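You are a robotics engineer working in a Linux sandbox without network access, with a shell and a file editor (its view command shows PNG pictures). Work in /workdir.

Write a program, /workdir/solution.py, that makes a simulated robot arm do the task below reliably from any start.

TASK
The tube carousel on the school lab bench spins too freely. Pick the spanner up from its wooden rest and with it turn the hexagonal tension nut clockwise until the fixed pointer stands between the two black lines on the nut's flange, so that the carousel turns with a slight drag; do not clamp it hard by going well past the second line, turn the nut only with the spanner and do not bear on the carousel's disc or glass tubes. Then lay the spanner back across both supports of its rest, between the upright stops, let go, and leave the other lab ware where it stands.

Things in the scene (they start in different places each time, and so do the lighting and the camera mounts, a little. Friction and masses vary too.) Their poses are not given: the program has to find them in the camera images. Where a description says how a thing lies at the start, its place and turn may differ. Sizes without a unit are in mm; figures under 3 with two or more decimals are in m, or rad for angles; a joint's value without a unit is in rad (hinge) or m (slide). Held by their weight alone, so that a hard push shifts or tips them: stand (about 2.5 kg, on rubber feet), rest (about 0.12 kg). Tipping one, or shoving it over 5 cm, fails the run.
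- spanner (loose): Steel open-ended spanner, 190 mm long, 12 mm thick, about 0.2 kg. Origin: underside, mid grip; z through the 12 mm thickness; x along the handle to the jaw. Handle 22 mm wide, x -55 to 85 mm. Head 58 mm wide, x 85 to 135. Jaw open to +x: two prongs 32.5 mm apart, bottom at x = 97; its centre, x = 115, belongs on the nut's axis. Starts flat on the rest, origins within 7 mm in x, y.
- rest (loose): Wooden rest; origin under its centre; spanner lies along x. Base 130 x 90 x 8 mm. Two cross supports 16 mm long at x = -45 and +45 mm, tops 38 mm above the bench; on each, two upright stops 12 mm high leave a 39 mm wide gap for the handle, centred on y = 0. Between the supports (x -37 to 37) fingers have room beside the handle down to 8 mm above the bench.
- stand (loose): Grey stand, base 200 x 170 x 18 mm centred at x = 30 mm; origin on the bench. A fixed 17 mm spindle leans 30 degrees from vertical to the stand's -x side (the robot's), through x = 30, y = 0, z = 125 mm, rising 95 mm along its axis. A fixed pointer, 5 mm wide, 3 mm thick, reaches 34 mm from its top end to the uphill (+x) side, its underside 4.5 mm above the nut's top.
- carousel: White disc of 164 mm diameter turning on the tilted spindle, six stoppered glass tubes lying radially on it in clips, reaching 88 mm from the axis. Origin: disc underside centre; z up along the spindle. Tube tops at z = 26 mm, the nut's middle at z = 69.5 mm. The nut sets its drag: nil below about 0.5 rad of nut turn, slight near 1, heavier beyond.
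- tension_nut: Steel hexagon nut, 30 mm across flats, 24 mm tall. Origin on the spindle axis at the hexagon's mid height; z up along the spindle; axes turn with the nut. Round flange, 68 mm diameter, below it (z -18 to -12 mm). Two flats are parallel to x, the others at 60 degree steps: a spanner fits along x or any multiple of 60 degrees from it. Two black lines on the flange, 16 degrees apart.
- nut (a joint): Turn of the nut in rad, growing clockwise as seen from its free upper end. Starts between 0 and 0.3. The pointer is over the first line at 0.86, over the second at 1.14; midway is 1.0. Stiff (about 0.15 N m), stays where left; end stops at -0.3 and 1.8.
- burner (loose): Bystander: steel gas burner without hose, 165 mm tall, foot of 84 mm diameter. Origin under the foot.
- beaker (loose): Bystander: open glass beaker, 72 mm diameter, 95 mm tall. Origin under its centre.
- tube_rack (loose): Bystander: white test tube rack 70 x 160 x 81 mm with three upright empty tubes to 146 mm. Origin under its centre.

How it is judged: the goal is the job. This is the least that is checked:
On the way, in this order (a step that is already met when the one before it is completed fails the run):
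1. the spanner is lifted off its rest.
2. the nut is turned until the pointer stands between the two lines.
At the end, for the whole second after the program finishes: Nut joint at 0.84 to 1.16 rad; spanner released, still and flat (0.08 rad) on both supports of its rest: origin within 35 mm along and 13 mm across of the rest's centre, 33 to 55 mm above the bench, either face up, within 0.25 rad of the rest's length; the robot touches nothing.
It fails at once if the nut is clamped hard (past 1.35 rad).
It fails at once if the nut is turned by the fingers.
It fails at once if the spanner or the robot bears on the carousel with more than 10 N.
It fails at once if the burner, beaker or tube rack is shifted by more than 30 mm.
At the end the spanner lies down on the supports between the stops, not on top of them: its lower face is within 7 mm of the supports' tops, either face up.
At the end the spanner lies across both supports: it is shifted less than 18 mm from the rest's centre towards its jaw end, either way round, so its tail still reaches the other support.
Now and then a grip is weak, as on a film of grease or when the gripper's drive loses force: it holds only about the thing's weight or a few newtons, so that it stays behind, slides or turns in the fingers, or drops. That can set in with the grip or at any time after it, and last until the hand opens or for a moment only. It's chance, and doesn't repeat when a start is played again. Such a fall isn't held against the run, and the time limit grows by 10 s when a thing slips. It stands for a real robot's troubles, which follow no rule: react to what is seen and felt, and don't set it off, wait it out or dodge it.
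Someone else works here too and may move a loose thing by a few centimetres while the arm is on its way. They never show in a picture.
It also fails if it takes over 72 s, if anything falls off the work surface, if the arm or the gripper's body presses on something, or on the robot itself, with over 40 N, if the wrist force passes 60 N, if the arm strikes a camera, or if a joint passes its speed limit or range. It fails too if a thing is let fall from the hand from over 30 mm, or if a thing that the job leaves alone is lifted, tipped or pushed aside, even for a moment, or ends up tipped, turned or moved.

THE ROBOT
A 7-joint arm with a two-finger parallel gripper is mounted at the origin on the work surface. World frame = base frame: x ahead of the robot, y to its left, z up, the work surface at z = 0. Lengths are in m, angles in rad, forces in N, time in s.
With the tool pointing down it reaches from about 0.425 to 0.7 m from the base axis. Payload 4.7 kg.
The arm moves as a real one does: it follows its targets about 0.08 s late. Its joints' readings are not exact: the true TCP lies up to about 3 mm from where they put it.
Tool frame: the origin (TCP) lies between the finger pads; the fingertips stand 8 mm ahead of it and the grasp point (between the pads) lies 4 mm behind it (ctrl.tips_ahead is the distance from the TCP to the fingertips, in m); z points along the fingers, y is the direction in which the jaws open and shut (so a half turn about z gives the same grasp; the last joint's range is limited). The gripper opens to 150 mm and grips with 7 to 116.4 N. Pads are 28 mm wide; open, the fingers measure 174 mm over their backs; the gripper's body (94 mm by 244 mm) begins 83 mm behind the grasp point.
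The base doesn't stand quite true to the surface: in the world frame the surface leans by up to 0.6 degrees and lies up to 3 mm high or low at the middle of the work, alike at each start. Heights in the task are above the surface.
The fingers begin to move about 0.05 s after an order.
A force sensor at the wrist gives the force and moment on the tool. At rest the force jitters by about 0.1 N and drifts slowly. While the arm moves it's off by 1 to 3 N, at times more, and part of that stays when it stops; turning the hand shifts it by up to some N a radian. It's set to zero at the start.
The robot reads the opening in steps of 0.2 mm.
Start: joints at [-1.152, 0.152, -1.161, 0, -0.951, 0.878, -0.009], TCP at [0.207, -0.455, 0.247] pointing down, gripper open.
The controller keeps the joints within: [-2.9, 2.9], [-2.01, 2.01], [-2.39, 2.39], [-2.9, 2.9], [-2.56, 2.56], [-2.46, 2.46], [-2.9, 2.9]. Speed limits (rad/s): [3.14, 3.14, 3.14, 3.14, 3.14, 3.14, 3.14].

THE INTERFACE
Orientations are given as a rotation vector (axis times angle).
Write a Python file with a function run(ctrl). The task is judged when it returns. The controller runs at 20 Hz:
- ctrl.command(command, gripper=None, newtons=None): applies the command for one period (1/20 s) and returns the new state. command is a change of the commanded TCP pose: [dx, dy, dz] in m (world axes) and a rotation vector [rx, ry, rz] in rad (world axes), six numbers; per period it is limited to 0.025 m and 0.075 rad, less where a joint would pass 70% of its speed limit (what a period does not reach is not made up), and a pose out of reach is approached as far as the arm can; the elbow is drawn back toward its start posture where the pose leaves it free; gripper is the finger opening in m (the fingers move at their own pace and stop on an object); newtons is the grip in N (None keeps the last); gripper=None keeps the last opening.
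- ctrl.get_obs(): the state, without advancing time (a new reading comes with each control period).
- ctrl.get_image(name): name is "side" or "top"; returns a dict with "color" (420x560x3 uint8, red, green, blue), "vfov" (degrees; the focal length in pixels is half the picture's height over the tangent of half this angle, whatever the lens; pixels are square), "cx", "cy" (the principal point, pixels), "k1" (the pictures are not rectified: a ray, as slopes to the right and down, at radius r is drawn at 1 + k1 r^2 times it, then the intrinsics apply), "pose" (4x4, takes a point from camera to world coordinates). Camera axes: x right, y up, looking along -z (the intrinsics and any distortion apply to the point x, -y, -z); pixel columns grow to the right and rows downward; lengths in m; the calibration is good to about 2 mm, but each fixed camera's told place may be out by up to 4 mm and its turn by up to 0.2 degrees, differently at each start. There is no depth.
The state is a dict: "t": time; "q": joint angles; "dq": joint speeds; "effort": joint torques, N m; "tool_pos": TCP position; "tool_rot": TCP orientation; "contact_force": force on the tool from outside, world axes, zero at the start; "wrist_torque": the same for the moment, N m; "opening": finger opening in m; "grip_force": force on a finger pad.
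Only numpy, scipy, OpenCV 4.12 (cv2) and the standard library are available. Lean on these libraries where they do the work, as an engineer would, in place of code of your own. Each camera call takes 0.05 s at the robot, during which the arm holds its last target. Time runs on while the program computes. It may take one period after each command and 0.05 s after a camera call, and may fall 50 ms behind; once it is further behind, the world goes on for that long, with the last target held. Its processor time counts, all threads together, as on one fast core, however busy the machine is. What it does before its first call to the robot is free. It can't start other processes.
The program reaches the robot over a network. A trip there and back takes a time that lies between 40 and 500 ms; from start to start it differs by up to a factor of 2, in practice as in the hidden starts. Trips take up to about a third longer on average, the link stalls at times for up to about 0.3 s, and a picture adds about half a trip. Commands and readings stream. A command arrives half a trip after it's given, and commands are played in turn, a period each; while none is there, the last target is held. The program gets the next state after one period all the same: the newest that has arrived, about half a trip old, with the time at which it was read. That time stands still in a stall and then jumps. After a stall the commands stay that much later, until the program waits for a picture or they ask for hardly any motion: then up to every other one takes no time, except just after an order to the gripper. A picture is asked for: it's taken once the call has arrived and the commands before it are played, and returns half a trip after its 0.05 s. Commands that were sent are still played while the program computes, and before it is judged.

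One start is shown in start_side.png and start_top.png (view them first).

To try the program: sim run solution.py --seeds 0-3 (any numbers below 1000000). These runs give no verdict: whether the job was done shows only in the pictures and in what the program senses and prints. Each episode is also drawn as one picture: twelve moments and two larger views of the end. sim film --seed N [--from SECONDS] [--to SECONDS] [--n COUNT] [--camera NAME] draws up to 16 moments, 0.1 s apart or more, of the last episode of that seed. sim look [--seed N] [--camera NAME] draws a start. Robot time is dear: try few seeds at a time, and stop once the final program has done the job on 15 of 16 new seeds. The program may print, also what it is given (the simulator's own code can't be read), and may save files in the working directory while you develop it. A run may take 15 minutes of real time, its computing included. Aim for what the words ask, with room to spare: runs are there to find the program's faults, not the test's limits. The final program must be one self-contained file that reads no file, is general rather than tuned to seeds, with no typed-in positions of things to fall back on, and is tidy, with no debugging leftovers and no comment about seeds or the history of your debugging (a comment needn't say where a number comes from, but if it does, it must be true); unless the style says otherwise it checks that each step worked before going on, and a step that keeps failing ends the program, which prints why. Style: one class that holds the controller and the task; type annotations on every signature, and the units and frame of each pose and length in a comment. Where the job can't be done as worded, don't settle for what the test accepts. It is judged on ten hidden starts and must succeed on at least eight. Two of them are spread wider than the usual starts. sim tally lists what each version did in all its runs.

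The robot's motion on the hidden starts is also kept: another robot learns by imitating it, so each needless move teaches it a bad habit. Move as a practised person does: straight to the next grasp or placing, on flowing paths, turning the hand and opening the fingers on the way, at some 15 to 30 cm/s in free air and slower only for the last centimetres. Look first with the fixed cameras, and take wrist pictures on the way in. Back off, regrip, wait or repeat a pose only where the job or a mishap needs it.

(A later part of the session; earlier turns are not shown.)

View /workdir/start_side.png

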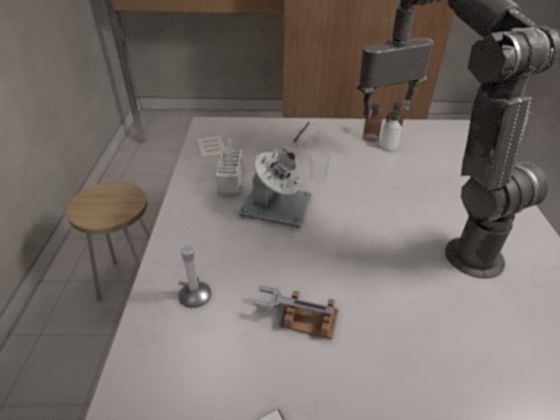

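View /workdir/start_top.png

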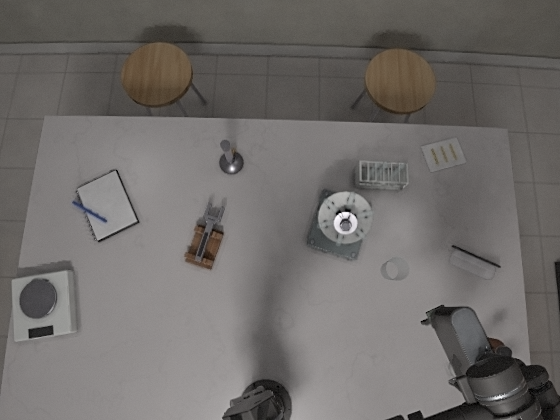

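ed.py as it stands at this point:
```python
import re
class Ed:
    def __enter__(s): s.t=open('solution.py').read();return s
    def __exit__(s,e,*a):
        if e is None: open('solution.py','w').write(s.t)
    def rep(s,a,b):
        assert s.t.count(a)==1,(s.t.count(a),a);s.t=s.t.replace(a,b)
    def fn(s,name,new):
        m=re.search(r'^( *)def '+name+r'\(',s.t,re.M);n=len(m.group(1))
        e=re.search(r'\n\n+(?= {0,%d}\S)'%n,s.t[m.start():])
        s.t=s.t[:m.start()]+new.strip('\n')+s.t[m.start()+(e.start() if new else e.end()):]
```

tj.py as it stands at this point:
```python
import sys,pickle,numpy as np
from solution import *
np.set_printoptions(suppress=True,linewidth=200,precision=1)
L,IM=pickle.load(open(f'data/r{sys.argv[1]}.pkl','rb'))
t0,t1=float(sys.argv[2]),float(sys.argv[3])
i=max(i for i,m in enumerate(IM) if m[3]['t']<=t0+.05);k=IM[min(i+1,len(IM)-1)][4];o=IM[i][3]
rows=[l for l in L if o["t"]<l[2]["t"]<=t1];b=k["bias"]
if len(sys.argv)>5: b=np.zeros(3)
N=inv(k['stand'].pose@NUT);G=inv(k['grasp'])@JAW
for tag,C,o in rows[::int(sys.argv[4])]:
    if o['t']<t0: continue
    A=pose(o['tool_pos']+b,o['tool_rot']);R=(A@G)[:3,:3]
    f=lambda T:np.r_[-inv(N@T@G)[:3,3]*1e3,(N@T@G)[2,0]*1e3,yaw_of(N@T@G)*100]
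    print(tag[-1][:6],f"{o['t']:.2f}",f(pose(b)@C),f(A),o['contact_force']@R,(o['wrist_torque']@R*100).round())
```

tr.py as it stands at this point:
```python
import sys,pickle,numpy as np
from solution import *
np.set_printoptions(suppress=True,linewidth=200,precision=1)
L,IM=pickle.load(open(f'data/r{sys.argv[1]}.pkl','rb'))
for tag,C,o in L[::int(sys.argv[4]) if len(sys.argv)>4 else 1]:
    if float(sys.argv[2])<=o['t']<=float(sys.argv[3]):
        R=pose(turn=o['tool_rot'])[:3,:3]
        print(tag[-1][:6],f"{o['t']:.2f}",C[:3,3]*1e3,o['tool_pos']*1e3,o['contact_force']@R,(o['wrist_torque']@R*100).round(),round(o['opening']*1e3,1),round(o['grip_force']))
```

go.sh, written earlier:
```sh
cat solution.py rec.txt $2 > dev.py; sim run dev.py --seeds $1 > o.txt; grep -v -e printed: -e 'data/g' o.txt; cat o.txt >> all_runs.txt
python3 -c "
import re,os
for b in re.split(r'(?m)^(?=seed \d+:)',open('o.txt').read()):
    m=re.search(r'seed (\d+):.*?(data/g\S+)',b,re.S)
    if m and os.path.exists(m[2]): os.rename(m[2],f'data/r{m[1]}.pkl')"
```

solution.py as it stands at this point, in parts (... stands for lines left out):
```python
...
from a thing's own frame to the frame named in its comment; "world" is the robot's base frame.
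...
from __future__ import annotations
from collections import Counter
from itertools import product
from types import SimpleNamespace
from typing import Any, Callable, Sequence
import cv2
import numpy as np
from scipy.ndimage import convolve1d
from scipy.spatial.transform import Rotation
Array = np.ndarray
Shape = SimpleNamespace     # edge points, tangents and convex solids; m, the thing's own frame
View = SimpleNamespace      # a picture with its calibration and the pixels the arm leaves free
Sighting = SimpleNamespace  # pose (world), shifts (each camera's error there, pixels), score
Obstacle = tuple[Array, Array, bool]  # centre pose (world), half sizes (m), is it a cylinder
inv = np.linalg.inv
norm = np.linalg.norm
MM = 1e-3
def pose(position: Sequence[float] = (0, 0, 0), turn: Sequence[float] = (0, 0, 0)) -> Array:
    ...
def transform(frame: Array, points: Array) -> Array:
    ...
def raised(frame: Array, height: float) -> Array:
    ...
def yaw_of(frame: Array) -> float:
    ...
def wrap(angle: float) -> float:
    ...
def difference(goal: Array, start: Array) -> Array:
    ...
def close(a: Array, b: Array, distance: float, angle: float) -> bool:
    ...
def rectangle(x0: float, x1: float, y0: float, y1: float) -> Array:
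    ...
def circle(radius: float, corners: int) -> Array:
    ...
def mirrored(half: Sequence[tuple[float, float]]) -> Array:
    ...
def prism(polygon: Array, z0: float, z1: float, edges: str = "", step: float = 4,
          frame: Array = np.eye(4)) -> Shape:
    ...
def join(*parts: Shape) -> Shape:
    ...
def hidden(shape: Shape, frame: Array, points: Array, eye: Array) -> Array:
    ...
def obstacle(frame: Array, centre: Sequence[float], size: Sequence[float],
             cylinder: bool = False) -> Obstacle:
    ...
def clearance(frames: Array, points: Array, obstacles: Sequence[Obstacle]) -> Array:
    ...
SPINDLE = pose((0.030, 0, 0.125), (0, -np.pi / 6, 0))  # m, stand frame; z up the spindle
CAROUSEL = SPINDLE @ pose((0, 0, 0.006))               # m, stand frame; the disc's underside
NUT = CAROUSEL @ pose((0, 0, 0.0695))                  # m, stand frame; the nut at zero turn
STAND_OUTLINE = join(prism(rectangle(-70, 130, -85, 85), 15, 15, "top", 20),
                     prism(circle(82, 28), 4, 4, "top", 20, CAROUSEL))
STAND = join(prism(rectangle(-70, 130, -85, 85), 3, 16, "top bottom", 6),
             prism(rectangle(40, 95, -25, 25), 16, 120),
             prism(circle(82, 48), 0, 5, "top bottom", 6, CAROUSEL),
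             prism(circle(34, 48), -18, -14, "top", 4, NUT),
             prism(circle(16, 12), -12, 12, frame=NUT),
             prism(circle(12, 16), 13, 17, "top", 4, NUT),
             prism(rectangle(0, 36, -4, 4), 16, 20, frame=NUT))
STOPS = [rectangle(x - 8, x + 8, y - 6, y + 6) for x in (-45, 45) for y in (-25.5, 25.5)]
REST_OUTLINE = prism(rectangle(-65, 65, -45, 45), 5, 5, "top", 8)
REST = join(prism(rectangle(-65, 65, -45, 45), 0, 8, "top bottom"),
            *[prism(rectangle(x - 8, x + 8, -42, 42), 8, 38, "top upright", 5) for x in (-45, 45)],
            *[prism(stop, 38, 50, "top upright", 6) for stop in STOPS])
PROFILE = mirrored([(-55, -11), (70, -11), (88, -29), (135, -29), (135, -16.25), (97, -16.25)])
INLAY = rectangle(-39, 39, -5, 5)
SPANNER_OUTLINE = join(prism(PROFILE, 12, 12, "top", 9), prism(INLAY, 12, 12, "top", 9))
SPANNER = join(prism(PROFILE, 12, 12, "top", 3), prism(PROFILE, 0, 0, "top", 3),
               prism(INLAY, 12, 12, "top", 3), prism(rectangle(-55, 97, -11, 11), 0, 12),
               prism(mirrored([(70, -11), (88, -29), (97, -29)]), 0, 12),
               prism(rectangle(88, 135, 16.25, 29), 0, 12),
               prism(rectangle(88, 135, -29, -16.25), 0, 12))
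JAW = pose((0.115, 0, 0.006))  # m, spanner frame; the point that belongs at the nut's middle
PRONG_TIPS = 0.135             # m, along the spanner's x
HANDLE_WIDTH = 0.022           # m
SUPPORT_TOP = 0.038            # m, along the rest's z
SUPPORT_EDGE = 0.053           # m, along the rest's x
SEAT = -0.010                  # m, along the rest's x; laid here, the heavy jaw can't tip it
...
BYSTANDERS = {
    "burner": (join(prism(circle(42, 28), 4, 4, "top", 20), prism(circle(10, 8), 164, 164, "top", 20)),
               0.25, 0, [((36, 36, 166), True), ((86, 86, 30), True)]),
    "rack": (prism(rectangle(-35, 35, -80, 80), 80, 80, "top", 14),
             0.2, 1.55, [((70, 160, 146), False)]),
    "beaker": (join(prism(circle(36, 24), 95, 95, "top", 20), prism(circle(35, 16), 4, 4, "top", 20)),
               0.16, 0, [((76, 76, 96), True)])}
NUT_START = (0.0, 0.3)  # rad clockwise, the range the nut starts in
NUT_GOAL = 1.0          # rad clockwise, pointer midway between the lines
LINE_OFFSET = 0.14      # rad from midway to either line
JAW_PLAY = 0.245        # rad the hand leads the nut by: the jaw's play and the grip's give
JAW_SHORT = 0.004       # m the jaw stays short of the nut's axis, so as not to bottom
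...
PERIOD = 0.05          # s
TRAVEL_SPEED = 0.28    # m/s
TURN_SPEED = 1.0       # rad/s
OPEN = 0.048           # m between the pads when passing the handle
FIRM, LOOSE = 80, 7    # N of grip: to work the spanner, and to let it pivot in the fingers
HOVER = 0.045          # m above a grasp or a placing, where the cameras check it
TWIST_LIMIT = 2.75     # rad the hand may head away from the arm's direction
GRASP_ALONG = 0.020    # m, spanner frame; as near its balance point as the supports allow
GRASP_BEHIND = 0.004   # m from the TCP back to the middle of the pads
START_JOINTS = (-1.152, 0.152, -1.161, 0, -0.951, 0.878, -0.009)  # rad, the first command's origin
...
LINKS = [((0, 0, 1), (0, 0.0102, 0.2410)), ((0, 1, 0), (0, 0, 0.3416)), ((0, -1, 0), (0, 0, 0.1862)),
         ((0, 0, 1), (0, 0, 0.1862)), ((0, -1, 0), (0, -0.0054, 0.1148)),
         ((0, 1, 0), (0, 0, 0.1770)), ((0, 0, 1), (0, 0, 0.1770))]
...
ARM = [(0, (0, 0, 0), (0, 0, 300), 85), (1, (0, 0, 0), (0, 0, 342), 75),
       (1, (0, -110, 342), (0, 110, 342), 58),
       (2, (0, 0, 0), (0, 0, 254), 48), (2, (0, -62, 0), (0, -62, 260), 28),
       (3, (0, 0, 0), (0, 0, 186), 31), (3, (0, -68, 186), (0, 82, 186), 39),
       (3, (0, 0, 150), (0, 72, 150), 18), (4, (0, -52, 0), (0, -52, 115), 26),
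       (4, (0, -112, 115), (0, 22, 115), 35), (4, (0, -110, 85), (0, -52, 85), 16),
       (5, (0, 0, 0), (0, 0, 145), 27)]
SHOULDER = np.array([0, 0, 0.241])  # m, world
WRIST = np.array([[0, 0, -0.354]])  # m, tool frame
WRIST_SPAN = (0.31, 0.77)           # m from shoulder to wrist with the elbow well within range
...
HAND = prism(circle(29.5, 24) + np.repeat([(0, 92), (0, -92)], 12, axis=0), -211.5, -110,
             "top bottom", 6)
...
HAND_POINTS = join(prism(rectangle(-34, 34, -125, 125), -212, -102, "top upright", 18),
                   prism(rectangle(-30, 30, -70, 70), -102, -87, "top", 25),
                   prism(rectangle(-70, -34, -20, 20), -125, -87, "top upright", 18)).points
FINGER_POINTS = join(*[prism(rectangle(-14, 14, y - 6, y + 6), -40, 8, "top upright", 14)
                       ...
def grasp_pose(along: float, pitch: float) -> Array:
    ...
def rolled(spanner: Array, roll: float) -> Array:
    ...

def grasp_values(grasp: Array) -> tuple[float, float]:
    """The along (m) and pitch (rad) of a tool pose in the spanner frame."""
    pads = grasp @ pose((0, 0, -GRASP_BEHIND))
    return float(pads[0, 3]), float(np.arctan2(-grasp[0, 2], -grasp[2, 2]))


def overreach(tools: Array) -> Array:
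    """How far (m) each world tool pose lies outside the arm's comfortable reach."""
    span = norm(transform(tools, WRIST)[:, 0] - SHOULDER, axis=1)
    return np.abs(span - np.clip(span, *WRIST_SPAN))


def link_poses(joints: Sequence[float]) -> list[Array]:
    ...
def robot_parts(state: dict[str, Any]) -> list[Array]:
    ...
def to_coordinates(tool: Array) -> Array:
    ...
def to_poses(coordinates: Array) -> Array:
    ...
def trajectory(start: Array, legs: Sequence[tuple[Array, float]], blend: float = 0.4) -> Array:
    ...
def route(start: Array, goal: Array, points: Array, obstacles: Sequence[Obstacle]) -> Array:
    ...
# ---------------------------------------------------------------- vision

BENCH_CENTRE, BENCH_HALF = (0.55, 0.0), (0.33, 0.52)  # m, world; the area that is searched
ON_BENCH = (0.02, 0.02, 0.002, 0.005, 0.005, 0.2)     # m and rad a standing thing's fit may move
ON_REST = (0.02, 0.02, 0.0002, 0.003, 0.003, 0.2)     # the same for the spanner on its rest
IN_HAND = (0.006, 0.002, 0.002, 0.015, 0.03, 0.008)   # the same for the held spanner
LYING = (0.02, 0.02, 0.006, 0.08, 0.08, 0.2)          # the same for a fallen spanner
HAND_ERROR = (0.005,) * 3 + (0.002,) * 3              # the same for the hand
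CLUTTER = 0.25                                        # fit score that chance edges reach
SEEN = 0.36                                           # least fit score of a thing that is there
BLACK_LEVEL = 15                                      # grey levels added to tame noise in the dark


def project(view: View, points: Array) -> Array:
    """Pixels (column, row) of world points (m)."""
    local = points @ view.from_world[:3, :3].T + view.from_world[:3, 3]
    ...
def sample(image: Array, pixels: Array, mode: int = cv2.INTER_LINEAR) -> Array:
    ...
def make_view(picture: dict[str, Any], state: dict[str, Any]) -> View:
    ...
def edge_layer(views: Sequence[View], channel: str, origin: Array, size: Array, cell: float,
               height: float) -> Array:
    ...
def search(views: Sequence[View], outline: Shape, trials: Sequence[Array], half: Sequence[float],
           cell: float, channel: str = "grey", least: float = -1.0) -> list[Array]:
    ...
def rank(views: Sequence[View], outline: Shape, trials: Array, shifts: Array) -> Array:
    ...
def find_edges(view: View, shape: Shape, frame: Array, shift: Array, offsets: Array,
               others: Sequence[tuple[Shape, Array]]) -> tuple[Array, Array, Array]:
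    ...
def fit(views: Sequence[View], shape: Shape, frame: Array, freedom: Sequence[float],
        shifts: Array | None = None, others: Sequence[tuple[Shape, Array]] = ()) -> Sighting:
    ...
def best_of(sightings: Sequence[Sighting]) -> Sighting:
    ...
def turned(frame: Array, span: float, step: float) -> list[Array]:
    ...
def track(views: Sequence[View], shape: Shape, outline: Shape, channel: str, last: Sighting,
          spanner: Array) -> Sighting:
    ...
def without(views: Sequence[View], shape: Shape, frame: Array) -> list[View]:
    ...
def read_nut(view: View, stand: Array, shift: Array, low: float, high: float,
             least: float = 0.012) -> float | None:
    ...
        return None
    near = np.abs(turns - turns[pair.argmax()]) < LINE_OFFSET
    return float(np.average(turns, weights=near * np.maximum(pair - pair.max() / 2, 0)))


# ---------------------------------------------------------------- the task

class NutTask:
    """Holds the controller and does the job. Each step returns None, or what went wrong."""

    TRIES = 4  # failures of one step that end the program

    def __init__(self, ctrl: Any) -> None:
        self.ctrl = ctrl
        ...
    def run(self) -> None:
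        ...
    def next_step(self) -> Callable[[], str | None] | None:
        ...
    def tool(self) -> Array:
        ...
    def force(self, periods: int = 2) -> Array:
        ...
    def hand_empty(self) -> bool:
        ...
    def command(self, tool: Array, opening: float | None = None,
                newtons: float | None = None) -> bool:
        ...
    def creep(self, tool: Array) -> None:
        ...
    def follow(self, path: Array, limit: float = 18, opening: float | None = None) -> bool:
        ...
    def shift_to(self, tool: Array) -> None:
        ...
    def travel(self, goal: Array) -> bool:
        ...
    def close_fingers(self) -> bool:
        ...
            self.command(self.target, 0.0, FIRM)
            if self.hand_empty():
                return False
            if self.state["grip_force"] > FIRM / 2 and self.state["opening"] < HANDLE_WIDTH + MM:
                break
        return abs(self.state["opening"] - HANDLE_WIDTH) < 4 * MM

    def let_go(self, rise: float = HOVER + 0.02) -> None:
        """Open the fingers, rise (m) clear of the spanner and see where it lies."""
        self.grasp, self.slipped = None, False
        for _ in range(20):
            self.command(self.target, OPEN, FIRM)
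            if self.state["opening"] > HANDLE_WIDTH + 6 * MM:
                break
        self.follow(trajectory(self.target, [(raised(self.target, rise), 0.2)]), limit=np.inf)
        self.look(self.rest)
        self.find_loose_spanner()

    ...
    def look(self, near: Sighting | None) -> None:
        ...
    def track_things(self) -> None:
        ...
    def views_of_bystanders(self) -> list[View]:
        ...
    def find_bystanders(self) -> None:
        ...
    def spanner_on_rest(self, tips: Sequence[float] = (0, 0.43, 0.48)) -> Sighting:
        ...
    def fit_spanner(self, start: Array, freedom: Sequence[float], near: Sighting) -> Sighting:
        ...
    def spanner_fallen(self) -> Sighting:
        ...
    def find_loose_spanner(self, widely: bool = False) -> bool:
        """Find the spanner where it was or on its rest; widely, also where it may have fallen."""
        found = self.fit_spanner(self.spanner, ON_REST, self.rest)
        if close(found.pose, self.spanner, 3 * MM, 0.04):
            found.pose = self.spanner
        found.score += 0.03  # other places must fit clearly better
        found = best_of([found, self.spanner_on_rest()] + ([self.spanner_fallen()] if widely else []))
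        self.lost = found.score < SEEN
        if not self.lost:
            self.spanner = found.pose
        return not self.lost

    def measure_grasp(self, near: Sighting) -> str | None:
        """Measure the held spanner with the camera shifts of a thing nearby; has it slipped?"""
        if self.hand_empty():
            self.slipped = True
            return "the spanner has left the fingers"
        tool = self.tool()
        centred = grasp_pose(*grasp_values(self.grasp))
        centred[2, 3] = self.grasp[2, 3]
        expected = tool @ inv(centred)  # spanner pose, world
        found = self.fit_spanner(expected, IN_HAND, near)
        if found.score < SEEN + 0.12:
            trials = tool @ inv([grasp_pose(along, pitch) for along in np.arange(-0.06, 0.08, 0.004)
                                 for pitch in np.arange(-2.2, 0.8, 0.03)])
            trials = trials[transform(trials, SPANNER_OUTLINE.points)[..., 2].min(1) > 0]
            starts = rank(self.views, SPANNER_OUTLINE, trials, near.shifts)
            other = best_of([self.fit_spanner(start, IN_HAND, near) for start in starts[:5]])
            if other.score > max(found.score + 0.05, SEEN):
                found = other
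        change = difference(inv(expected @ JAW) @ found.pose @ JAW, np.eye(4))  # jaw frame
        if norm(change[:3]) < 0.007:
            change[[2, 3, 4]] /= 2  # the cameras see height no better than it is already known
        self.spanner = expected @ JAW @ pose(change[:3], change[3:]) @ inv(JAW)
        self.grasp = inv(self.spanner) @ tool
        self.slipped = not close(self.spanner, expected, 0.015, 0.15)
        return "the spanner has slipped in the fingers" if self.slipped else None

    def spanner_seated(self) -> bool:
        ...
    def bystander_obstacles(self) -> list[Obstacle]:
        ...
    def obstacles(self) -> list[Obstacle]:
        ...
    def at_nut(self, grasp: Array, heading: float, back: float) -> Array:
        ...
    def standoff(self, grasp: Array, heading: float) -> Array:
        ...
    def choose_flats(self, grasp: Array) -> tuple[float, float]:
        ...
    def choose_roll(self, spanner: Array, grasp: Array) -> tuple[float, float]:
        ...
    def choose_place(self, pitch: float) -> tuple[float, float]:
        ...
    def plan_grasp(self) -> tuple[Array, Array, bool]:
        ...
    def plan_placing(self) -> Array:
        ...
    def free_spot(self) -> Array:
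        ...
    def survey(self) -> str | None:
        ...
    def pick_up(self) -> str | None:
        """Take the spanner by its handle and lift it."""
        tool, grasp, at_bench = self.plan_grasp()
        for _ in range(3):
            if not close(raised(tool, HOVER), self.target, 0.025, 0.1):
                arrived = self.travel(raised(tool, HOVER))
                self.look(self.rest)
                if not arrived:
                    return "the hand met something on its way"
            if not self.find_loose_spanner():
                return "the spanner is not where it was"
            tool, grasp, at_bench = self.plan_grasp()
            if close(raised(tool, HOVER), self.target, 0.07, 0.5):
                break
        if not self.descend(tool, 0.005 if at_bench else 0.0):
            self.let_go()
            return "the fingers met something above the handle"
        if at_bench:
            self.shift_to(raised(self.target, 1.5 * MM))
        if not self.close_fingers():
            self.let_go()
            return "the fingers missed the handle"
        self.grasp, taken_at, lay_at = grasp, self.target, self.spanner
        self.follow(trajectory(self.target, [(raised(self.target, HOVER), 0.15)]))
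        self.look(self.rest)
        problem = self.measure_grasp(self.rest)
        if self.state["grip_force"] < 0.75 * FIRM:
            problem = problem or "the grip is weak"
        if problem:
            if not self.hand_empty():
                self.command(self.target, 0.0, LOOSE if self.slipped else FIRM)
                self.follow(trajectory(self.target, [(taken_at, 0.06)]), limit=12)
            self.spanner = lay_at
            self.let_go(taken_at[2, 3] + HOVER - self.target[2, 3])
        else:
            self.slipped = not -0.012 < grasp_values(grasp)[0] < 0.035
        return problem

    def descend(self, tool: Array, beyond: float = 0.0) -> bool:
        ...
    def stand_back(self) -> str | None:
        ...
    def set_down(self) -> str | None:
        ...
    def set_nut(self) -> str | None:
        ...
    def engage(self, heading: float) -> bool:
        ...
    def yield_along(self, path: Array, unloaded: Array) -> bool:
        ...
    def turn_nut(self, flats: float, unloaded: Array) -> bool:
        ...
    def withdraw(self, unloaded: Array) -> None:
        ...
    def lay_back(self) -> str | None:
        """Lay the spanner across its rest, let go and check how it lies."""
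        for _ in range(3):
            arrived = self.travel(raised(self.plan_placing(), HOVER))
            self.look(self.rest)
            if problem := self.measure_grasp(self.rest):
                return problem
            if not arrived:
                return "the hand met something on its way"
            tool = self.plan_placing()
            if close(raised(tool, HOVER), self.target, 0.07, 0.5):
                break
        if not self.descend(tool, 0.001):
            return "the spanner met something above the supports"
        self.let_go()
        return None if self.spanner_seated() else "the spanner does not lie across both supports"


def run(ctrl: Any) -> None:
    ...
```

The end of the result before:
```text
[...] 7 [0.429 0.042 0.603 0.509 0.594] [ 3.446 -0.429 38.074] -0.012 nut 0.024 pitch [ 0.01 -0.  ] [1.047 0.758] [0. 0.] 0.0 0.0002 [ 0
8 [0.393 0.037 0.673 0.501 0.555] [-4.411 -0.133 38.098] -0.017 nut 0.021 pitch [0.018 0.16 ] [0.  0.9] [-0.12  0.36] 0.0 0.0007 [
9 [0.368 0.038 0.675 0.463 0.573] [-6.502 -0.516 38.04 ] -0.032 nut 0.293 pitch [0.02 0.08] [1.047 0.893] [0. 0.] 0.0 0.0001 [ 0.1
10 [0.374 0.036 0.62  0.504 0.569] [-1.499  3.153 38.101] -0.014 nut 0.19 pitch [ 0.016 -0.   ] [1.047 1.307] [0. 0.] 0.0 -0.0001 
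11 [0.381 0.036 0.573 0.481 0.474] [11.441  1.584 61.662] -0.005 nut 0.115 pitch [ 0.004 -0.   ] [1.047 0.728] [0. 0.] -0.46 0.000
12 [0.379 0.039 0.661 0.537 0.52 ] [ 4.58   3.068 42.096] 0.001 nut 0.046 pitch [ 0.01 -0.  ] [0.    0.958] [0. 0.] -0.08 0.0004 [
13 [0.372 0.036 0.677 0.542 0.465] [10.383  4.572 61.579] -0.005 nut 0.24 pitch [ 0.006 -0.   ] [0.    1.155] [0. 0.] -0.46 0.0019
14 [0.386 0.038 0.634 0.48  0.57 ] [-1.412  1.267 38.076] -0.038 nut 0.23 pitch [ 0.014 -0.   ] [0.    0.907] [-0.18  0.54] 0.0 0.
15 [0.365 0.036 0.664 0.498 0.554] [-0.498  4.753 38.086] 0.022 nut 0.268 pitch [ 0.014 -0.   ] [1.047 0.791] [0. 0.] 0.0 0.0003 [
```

```bash
cd /workdir; python3 - <<'E'
from ed import Ed
with Ed() as e:
    e.rep('''        found = self.fit_spanner(self.spanner, ON_REST, self.rest)
        if close(found.pose, self.spanner, 3 * MM, 0.04):
            found.pose = self.spanner
        found.score += 0.03  # other places must fit clearly better
        found = best_of([found, self.spanner_on_rest()] + ([self.spanner_fallen()] if widely else []))
''','''        found = self.fit_spanner(self.spanner, UNMOVED, self.rest)
        found.score += 0.03  # other places must fit clearly better
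        found = best_of([found, self.spanner_on_rest()])
        if widely:
            found = best_of([found, self.spanner_fallen()])
''')
    e.rep("HAND_ERROR = ","UNMOVED = (0.0005,) * 3 + (0.003,) * 3                # the same for a spanner seen before\nHAND_ERROR = ")
    e.rep("SEEN = 0.36","SEEN = 0.35");e.rep("SEEN + 0.12","SEEN + 0.1")
    e.rep("np.arange(-0.06, 0.08, 0.004)","np.arange(-0.06, 0.08, 0.005)");e.rep("np.arange(-2.2, 0.8, 0.03)","np.arange(-2.2, 0.6, 0.035)")
    e.rep('''def overreach(''','''def hover(tool: Array) -> Array:
    """The world tool pose above another, upright enough for the cameras to see past the hand."""
    lean = np.arcsin(tool[2, 0])
    return raised(tool, HOVER) @ pose(turn=(0, np.clip(lean, -0.17, 0.17) - lean, 0))


def overreach(''')
    a=e.t.index('class NutTask');e.t=e.t[:a]+e.t[a:].replace("raised(tool, HOVER)","hover(tool)").replace("raised(self.plan_placing(), HOVER)","hover(self.plan_placing())")
    e.rep("[(raised(self.target, HOVER), 0.15)]","[(hover(taken_at), 0.15)]")
    e.rep('''    def let_go(self, rise: float = HOVER + 0.02) -> None:
        """Open the fingers, rise (m) clear of the spanner and see where it lies."""''','''    def let_go(self, above: Array) -> None:
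        """Open the fingers, rise clear above a world tool pose and see where the spanner lies."""''')
    e.rep("[(raised(self.target, rise), 0.2)]","[(hover(above), 0.2)]")
    e.rep("self.let_go(taken_at[2, 3] + HOVER - self.target[2, 3])","self.let_go(taken_at)")
    e.t=e.t.replace("self.let_go()","self.let_go(self.target)")
E
sed -i 's/^QUIET=False/QUIET=True/' rec.txt; bash go.sh 11-15
```

```text
seed 11: ran (27.52 s, 1.37 s of it while the program computed)
  peaks (forces smoothed over 0.04 s; joint_speed as a share of its limit): {'wrist_N': 16.03, 'joint_speed': 0.3}
      0.0-  0.4 survey None  nut 0.118 ()
      4.7-  4.7 find_loose_spanner True [11.499  0.891 60.434] [ 0.     0.478 -0.003] sc 0.42
      4.7-  6.1 descend True dF 5.7 q3 -1.25 op 48.1 gf 0
      6.1-  6.5 close_fingers True dF 2.3 q3 -1.00 op 21.5 gf 81
      7.7-  7.7 measure_grasp None [ 6.983 -1.394  3.091] [ 0.    -0.007  0.001] sc 0.41
     10.5- 10.5 measure_grasp None [6.38  1.446 2.517] [-0.     0.001  0.002] sc 0.51
     10.5- 15.7 engage True dF 2.7 q3 -1.90 op 21.5 gf 80 nut-in-jaw [ 5.58   1.814 -3.405]
     15.7- 19.3 turn_nut True dF 6.6 q3 -1.78 op 21.5 gf 80 nut 1.000 (1.0471975511965976,) nut-in-jaw [-0.006  3.422 -6.29 ]
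     19.3- 20.7 withdraw None dF 4.8 q3 -1.85 op 21.5 gf 80
     21.2- 21.2 measure_grasp None [ 5.27  -0.214  3.756] [-0.001  0.003 -0.001] sc 0.49
      7.7- 21.2 set_nut None dF 6.9 q3 -1.90 op 21.5 gf 80 nut 0.984 () read 0.9837982953061839
     23.4- 23.4 measure_grasp None [6.119 0.305 3.893] [-0.002  0.012  0.001] sc 0.46
     23.4- 24.6 descend True dF 14.3 q3 -1.56 op 21.5 gf 80
     26.0- 26.0 find_loose_spanner True [-10.336  -0.045  41.063] [-0.  0. -0.] sc 0.47
    Done: the nut stands at 0.98 rad and the spanner is on its rest.
seed 12: ran (25.27 s, 1.24 s of it while the program computed)
  peaks (forces smoothed over 0.04 s; joint_speed as a share of its limit): {'wrist_N': 13.98, 'joint_speed': 0.33}
      0.0-  0.3 survey None  nut 0.050 ()
      4.8-  4.8 find_loose_spanner True [ 4.345  3.547 42.213] [-0.001  0.075 -0.005] sc 0.54
      4.8-  6.0 descend True dF 2.3 q3 -1.17 op 48.1 gf 0
      6.0-  6.4 close_fingers True dF 0.9 q3 -1.17 op 21.5 gf 80
      7.5-  7.5 measure_grasp None [10.989  0.654  2.249] [-0.004  0.024  0.005] sc 0.54
     10.3- 10.3 measure_grasp None [9.229 0.911 1.795] [-0.001  0.035  0.   ] sc 0.52
     10.3- 13.6 engage True dF 5.2 q3 -2.18 op 21.5 gf 80 nut-in-jaw [ 4.949  0.182 -3.373]
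     13.6- 17.2 turn_nut True dF 7.3 q3 -2.09 op 21.5 gf 80 nut 1.000 (1.0471975511965976,) nut-in-jaw [ -1.772   1.427 -10.075]
     17.2- 18.6 withdraw None dF 4.6 q3 -2.10 op 21.5 gf 80
     19.0- 19.0 measure_grasp None [10.052  0.03   2.216] [-0.006  0.034  0.   ] sc 0.56
      7.5- 19.0 set_nut None dF 7.4 q3 -2.18 op 21.5 gf 80 nut 1.024 () read 1.024113118259494
     21.3- 21.3 measure_grasp None [9.734 0.859 2.974] [-0.004  0.044  0.002] sc 0.54
     21.3- 22.5 descend True dF 13.6 q3 -1.25 op 21.5 gf 80
     23.8- 23.8 find_loose_spanner True [-10.433   0.548  42.201] [0.    0.001 0.001] sc 0.53
    Done: the nut stands at 1.02 rad and the spanner is on its rest.
seed 13: ran (26.82 s, 1.44 s of it while the program computed)
  peaks (forces smoothed over 0.04 s; joint_speed as a share of its limit): {'wrist_N': 18.87, 'joint_speed': 0.27}
      0.0-  0.3 survey None  nut 0.240 ()
      4.9-  4.9 find_loose_spanner True [ 9.855  6.119 65.449] [-0.001  0.481 -0.004] sc 0.41
      4.9-  6.2 descend True dF 4.9 q3 -1.07 op 48.1 gf 0
      6.2-  6.6 close_fingers True dF 1.9 q3 -0.81 op 21.5 gf 80
      7.9-  7.9 measure_grasp None [ 5.094 -0.829  3.738] [0.001 0.006 0.008] sc 0.44
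     10.7- 10.7 measure_grasp None [5.215 1.069 3.77 ] [-0.005  0.017  0.006] sc 0.54
     10.7- 14.2 engage True dF 1.9 q3 -2.04 op 21.5 gf 80 nut-in-jaw [ 4.982  0.114 -3.527]
     14.2- 17.5 turn_nut True dF 6.0 q3 -1.88 op 21.5 gf 80 nut 1.000 (0.0,) nut-in-jaw [ 4.14  -0.303 -3.95 ]
     17.5- 19.1 withdraw None dF 4.3 q3 -1.79 op 21.5 gf 80
     19.5- 19.5 measure_grasp None [3.582 0.266 3.485] [0.001 0.03  0.006] sc 0.53
      7.9- 19.5 set_nut None dF 6.4 q3 -2.04 op 21.5 gf 80 nut 1.016 () read 1.0164120602702547
     22.2- 22.2 measure_grasp None [2.815 0.347 4.329] [-0.002  0.027  0.01 ] sc 0.47
     22.2- 23.7 descend True dF 14.5 q3 -1.33 op 21.5 gf 80
     25.3- 25.3 find_loose_spanner True [-9.883  1.117 41.856] [ 0.003 -0.001 -0.002] sc 0.47
    Done: the nut stands at 1.02 rad and the spanner is on its rest.
seed 14: ran (29.47 s, 1.56 s of it while the program computed)
  peaks (forces smoothed over 0.04 s; joint_speed as a share of its limit): {'wrist_N': 8.75, 'joint_speed': 0.48}
      0.0-  0.3 survey None  nut 0.224 ()
      4.7-  4.7 find_loose_spanner True [-1.081  1.281 38.402] [ 0.    -0.002 -0.04 ] sc 0.55
      4.7-  5.9 descend True dF 1.8 q3 -1.23 op 48.1 gf 0
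      5.9-  6.3 close_fingers True dF 0.6 q3 -1.23 op 22.1 gf 80
      7.4-  7.4 measure_grasp None [14.775 -0.428  2.889] [-0.001 -0.007 -0.002] sc 0.46
     10.1- 10.1 measure_grasp None [12.475  1.467  0.633] [-0.007 -0.004  0.001] sc 0.45
     10.1- 17.4 engage True dF 5.0 q3 -2.16 op 22.1 gf 80 nut-in-jaw [ 5.123  2.264 -3.152]
     17.4- 20.7 turn_nut True dF 6.2 q3 -2.03 op 22.1 gf 80 nut 1.000 (0.0,) nut-in-jaw [ 0.882  2.982 -3.869]
     20.7- 22.2 withdraw None dF 7.6 q3 -2.07 op 22.1 gf 80
     22.7- 22.7 measure_grasp None [16.097  1.263  4.739] [-0.01  -0.073  0.001] sc 0.48
      7.4- 22.7 set_nut None dF 9.6 q3 -2.16 op 22.1 gf 80 nut 1.084 () read 1.0845081388836801
     25.1- 25.1 measure_grasp None [16.131 -0.319  4.614] [-0.    -0.064 -0.001] sc 0.45
     25.1- 26.6 descend True dF 2.3 q3 -1.34 op 22.1 gf 80
     28.0- 28.0 find_loose_spanner True [-8.901  0.498 38.033] [ 0.    -0.001  0.006] sc 0.52
    Done: the nut stands at 1.08 rad and the spanner is on its rest.
seed 15: ran (23.52 s, 1.25 s of it while the program computed)
  peaks (forces smoothed over 0.04 s; joint_speed as a share of its limit): {'wrist_N': 15.54, 'joint_speed': 0.36}
      0.0-  0.3 survey None  nut 0.268 ()
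      4.1-  4.1 find_loose_spanner True [-0.537  4.533 38.421] [ 0.001 -0.001  0.014] sc 0.45
      4.1-  5.2 descend True dF 2.0 q3 -1.63 op 48.1 gf 0
      5.2-  5.6 close_fingers True dF 0.7 q3 -1.63 op 21.5 gf 80
      6.9-  6.9 measure_grasp None [15.448  0.047  1.998] [-0.005  0.002  0.   ] sc 0.51
      9.1-  9.1 measure_grasp None [16.12  -1.177  1.578] [ 0.001  0.003 -0.004] sc 0.51
      9.1- 12.6 engage True dF 3.2 q3 -2.07 op 21.5 gf 80 nut-in-jaw [ 7.67   0.201 -3.316]
     12.6- 15.6 turn_nut True dF 4.1 q3 -1.94 op 21.5 gf 80 nut 1.000 (1.0471975511965976,) nut-in-jaw [-0.275 -0.278 -6.744]
     15.6- 17.1 withdraw None dF 4.0 q3 -1.94 op 21.5 gf 80
     17.5- 17.5 measure_grasp None [17.135 -1.389  1.286] [-0.002 -0.005 -0.006] sc 0.56
      6.9- 17.5 set_nut None dF 3.9 q3 -2.07 op 21.5 gf 80 nut 1.001 () read 1.001127003015088
     19.5- 19.5 measure_grasp None [15.11  -0.629  0.85 ] [-0.005 -0.001  0.002] sc 0.45
     19.5- 20.9 descend True dF 14.6 q3 -1.67 op 21.5 gf 80
     22.0- 22.0 find_loose_spanner True [-10.524   0.742  41.933] [0.    0.002 0.002] sc 0.47
    Done: the nut stands at 1.00 rad and the spanner is on its rest.
seed 11 drawn, picture: /workdir/pics/film_54_11.png
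seed 12 drawn, picture: /workdir/pics/film_54_12.png
seed 13 drawn, picture: /workdir/pics/film_54_13.png
seed 14 drawn, picture: /workdir/pics/film_54_14.png
seed 15 drawn, picture: /workdir/pics/film_54_15.png
5 run
```

```bash
cd /workdir; cat > lat.py <<'E'
import sys,pickle,numpy as np
from solution import *
np.set_printoptions(suppress=True,linewidth=200,precision=2);R=[]
for s in sys.argv[1:]:
    L,IM=pickle.load(open(f'data/r{s}.pkl','rb'));rows=[l for l in L if l[0][-1]=='turn_nut']
    if not rows: continue
    i=max(i for i,m in enumerate(IM) if m[3]['t']<=rows[0][2]['t']);k=IM[i+1][4];N=inv(k['stand'].pose@NUT);G=inv(k['grasp'])@JAW
    X=np.array([np.r_[-inv(J)[:3,3]*1e3,yaw_of(J)] for J in [N@pose(o['tool_pos']+k['bias'],o['tool_rot'])@G for _,_,o in rows]])
    d=X[0,3]-X[:,3];m=(d>.25)&(d<.45)
    R.append([k['grasp'][1,3]*1e3,X[m,1].mean(),X[0,3]>.4]);print(s,np.array(R[-1]),'x',X[:,0].min().round(1),X[:,0].max().round(1),'z',X[:,2].min().round(1),X[:,2].max().round(1),'lead',round((X[0,3]>.4)*np.pi/3-X[:,3].min()-IM[-1][4]['nut_turn'],3))
R=np.array(R);A=np.c_[R[:,0],1-R[:,2],R[:,2]];c=np.linalg.lstsq(A,R[:,1])[0];print(c,(A@c-R[:,1]).std(),R[:,1].std())
E
python3 lat.py 2 4 5 6 7 8 9 10 11 12 13 14 15; python3 tj.py 14 11.8 22 5; python3 tr.py 14 17 23 10 | cut -d']' -f5 | tr '\n' ' '
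```

```text
2 [ 1.43 -1.99  0.  ] x -5.2 -2.9 z 1.2 2.8 lead 0.225
4 [ 0.35 -0.02  0.  ] x -5.8 -4.1 z 1.4 2.9 lead 0.252
5 [ 0.25 -2.63  1.  ] x -4.2 1.8 z 2.0 5.1 lead 0.22
6 [ 2.66 -1.41  0.  ] x -6.3 -0.2 z -2.8 5.0 lead 0.242
7 [ 0.1  -2.39  1.  ] x -5.9 2.0 z -5.7 5.0 lead 0.247
8 [-0.26 -0.31  1.  ] x -9.9 -4.5 z 0.1 6.5 lead 0.211
9 [-1.22 -1.05  1.  ] x -6.0 0.6 z -2.5 5.8 lead 0.236
10 [ 0.94 -1.2   1.  ] x -7.5 1.4 z -8.4 5.5 lead 0.248
11 [ 1.45 -3.17  1.  ] x -4.8 0.9 z 3.3 6.3 lead 0.251
12 [ 0.91 -1.93  1.  ] x -4.5 2.6 z 3.3 10.2 lead 0.214
13 [ 1.07 -1.    0.  ] x -4.4 -2.5 z 2.9 4.0 lead 0.218
14 [ 1.47 -2.52  0.  ] x -5.1 -0.3 z 1.5 4.1 lead 0.15
15 [-1.18 -0.67  1.  ] x -6.3 0.3 z 3.0 6.7 lead 0.235
[-0.66 -0.47 -1.59] 0.7218138921230988 0.9255624609908926
engage 11.93 [-33.5  -0.    4.5  -0.  -22.4] [-35.6   0.1   5.    0.  -22.4] [0.8 0.1 0.7] [-25. 104.   0.]
engage 12.19 [-30.6   0.    4.   -0.  -22.4] [-32.3  -0.    4.6   0.2 -22.4] [0.7 0.1 0.7] [-24. 105.   0.]
engage 12.44 [-27.6   0.    3.5  -0.  -22.4] [-29.2  -0.    4.1   0.4 -22.4] [ 0.7 -0.2  0.9] [-24. 105.   0.]
engage 12.69 [-23.8   0.    3.1  -0.  -22.4] [-26.1  -0.1   3.6   0.5 -22.4] [ 1.1 -0.4  1.3] [-25. 106.   1.]
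engage 12.94 [-20.4  -0.    3.   -0.  -22.4] [-22.7  -2.3   3.1  -0.9 -22.6] [-0.5  0.6  0.1] [-17. 115.  -0.]
engage 13.19 [-26.   -0.1   3.2   0.  -22.4] [-19.6  -2.2   6.2   6.4 -21.8] [ 1.6 -0.1  1.5] [-25.  99.   1.]
engage 13.44 [-28.4  -1.2   3.6  -0.  -22.4] [-25.3  -1.6   4.5   2.  -22.1] [ 1.3 -1.2  1.4] [-26. 105.   1.]
engage 13.68 [-29.8  -1.8   3.9  -0.  -22.4] [-29.2  -2.1   4.4   0.7 -22.3] [ 0.9 -0.4  1. ] [-25. 107.   1.]
engage 13.93 [-29.3  -1.8   3.8  -0.  -22.4] [-29.8  -2.    4.4   0.5 -22.4] [ 1.  -0.2  0.9] [-23. 106.   1.]
engage 14.19 [-26.8  -1.8   3.5  -0.  -22.4] [-29.8  -1.9   4.3   0.2 -22.6] [ 0.4 -0.6  1. ] [-28. 107.   3.]
engage 14.44 [-23.8  -1.8   3.2  -0.  -22.4] [-28.6   0.1   1.7  -2.5 -22.7] [0.4 0.4 0.9] [-24. 108.   1.]
engage 14.68 [-19.4  -1.8   3.   -0.  -22.4] [-24.6  -1.2   2.4  -2.7 -22.8] [-2.8  0.1  1.4] [-16. 184.  -0.]
engage 14.94 [-26.   -1.8   3.2   0.  -22.4] [-20.2  -2.6   5.4   4.4 -21.9] [ 2.6 -1.3  1.3] [-35.  86.   2.]
engage 15.18 [-28.   -2.7   3.5   0.  -22.4] [-24.9  -2.6   4.5   0.7 -22.1] [ 0.9 -0.2  0.9] [-22. 104.   2.]
engage 15.44 [-29.9  -3.6   3.9  -0.  -22.4] [-29.   -4.1   4.4   0.7 -22.3] [ 0.9 -0.1  1. ] [-25. 108.   1.]
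engage 15.69 [-29.7  -3.6   3.9  -0.  -22.4] [-29.7  -4.3   4.5   1.3 -22.4] [ 0.9 -0.4  0.9] [-24. 106.   2.]
engage 15.93 [-27.6  -3.6   3.6  -0.  -22.4] [-29.7  -4.4   4.6   1.4 -22.4] [ 0.9 -0.2  1. ] [-24. 105.   1.]
engage 16.07 [-24.6  -3.6   3.3  -0.  -22.4] [-29.9  -3.1   3.5  -0.5 -22.7] [ 0.8 -0.4  1.5] [-28. 105.   1.]
engage 16.44 [-23.3  -3.6   3.2  -0.  -22.4] [-25.9  -2.2   3.1   0.4 -22.5] [ 1.  -0.6  0.9] [-23. 106.   1.]
engage 16.69 [-18.3  -3.6   3.   -0.  -22.4] [-22.7  -2.5   3.3   0.7 -22.1] [ 1.  -0.   0.7] [-22. 108.   4.]
engage 16.94 [-11.3  -3.6   3.   -0.  -22.4] [-17.1  -2.5   3.3  -0.  -21.8] [ 1.1 -0.1  1.1] [-17. 111.   6.]
engage 17.19 [ -5.2  -3.6   3.   -0.  -22.4] [ -9.8  -2.3   3.2   0.2 -22. ] [0.7 0.2 0.9] [-17. 108.   4.]
turn_n 17.38 [ -4.   -3.6   3.   -0.  -22.4] [ -5.1  -2.3   3.2   0.3 -22.1] [0.9 0.4 0.8] [-19. 106.   4.]
turn_n 17.68 [ -3.9  -3.6   3.   -0.  -24.4] [ -4.   -2.6   3.1  -0.1 -22.4] [1.1 1.5 1. ] [  6. 101.  17.]
turn_n 17.94 [ -3.4  -3.2   3.   -0.  -36.4] [ -3.8  -2.9   2.8  -4.7 -29.4] [-1.   2.7  0.6] [ 24. 150.  43.]
turn_n 18.18 [ -3.7  -2.7   2.8  -0.  -50.5] [ -3.2  -2.5   4.   -6.7 -42.3] [-3.6  0.8 -1.9] [-34. 236.  22.]
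turn_n 18.44 [ -4.6  -2.7   2.1  -0.  -64.6] [ -3.2  -2.5   3.5  -5.7 -57.4] [-3.3 -1.4 -1.4] [-71. 198.  10.]
turn_n 18.69 [ -5.1  -3.1   1.6  -0.  -78.7] [ -3.4  -3.1   2.2  -1.2 -71.5] [1.5 1.1 2.2] [-53.  69.  28.]
turn_n 18.94 [ -4.7  -3.    1.7  -0.  -92.8] [ -3.4  -3.2   2.1   1.8 -85.7] [ 2.1  0.3 -0.2] [-69.  36.  26.]
turn_n 19.18 [  -4.3   -3.1    1.7   -0.  -106.8] [ -3.4  -3.1   2.9   2.2 -99.3] [ 3.5 -0.7  0.8] [-92.  13.  17.]
turn_n 19.43 [  -3.7   -3.     1.6   -0.  -118.9] [  -3.3   -3.4    2.9    1.5 -113. ] [3.3 1.2 0.5] [-85.   0.  22.]
turn_n 19.68 [  -3.4   -3.     1.5   -0.  -123.5] [  -3.1   -3.3    2.3    1.5 -121.9] [0.7 0.6 1.3] [-109.   24.   14.]
turn_n 19.93 [  -3.1   -3.     1.5   -0.  -119. ] [  -3.    -3.2    2.2    0.7 -122.9] [ 0.5 -0.   2.2] [-126.   32.    0.]
turn_n 20.18 [  -3.5   -3.1    1.6   -0.  -108.7] [  -1.5   -2.6    3.2    1.  -115. ] [-0.6 -0.7  0.3] [-129.   73.  -19.]
turn_n 20.31 [  -4.5   -3.1    1.6   -0.  -100.8] [  -0.3   -2.5    3.9    3.9 -109.7] [ 0.3 -0.1 -0.4] [-112.   62.  -13.]
turn_n 20.69 [  -4.6   -3.1    1.6   -0.  -100.1] [  -0.8   -2.9    3.9    6.3 -102. ] [3.2 1.4 0.8] [-76.  18.  -2.]
withdr 20.94 [  -5.9   -3.     1.6    0.  -100. ] [  -1.2   -3.     3.7    7.4 -100.2] [4.8 2.2 1.2] [-54. -27.   3.]
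withdr 21.18 [ -16.2   -2.4    1.6    0.  -100. ] [ -1.3  -3.3   3.8   8.3 -99.8] [5.7 4.  0.9] [-14. -45.  23.]
withdr 21.44 [ -27.3   -1.5    1.5    0.  -100. ] [  -6.6   -2.9    4.9   15.7 -101.2] [6.9 2.1 0.2] [-75. -72.   2.]
withdr 21.69 [ -39.3   -1.     6.7    0.  -100. ] [ -28.6   -2.9    0.3   -8.5 -101.2] [0.4 0.5 1.2] [-93.  67. -21.]
withdr 21.94 [ -56.2    0.8   36.8    0.  -100. ] [ -38.7   -0.4    3.3   -3.8 -100.1] [ 1.1  0.2 -0.8] [-87.  59.  -1.]
 22.1 80  22.1 80  22.1 80  22.1 80  22.1 80  22.1 80  22.1 80  22.1 80  22.1 80  22.1 80  22.1 80
```

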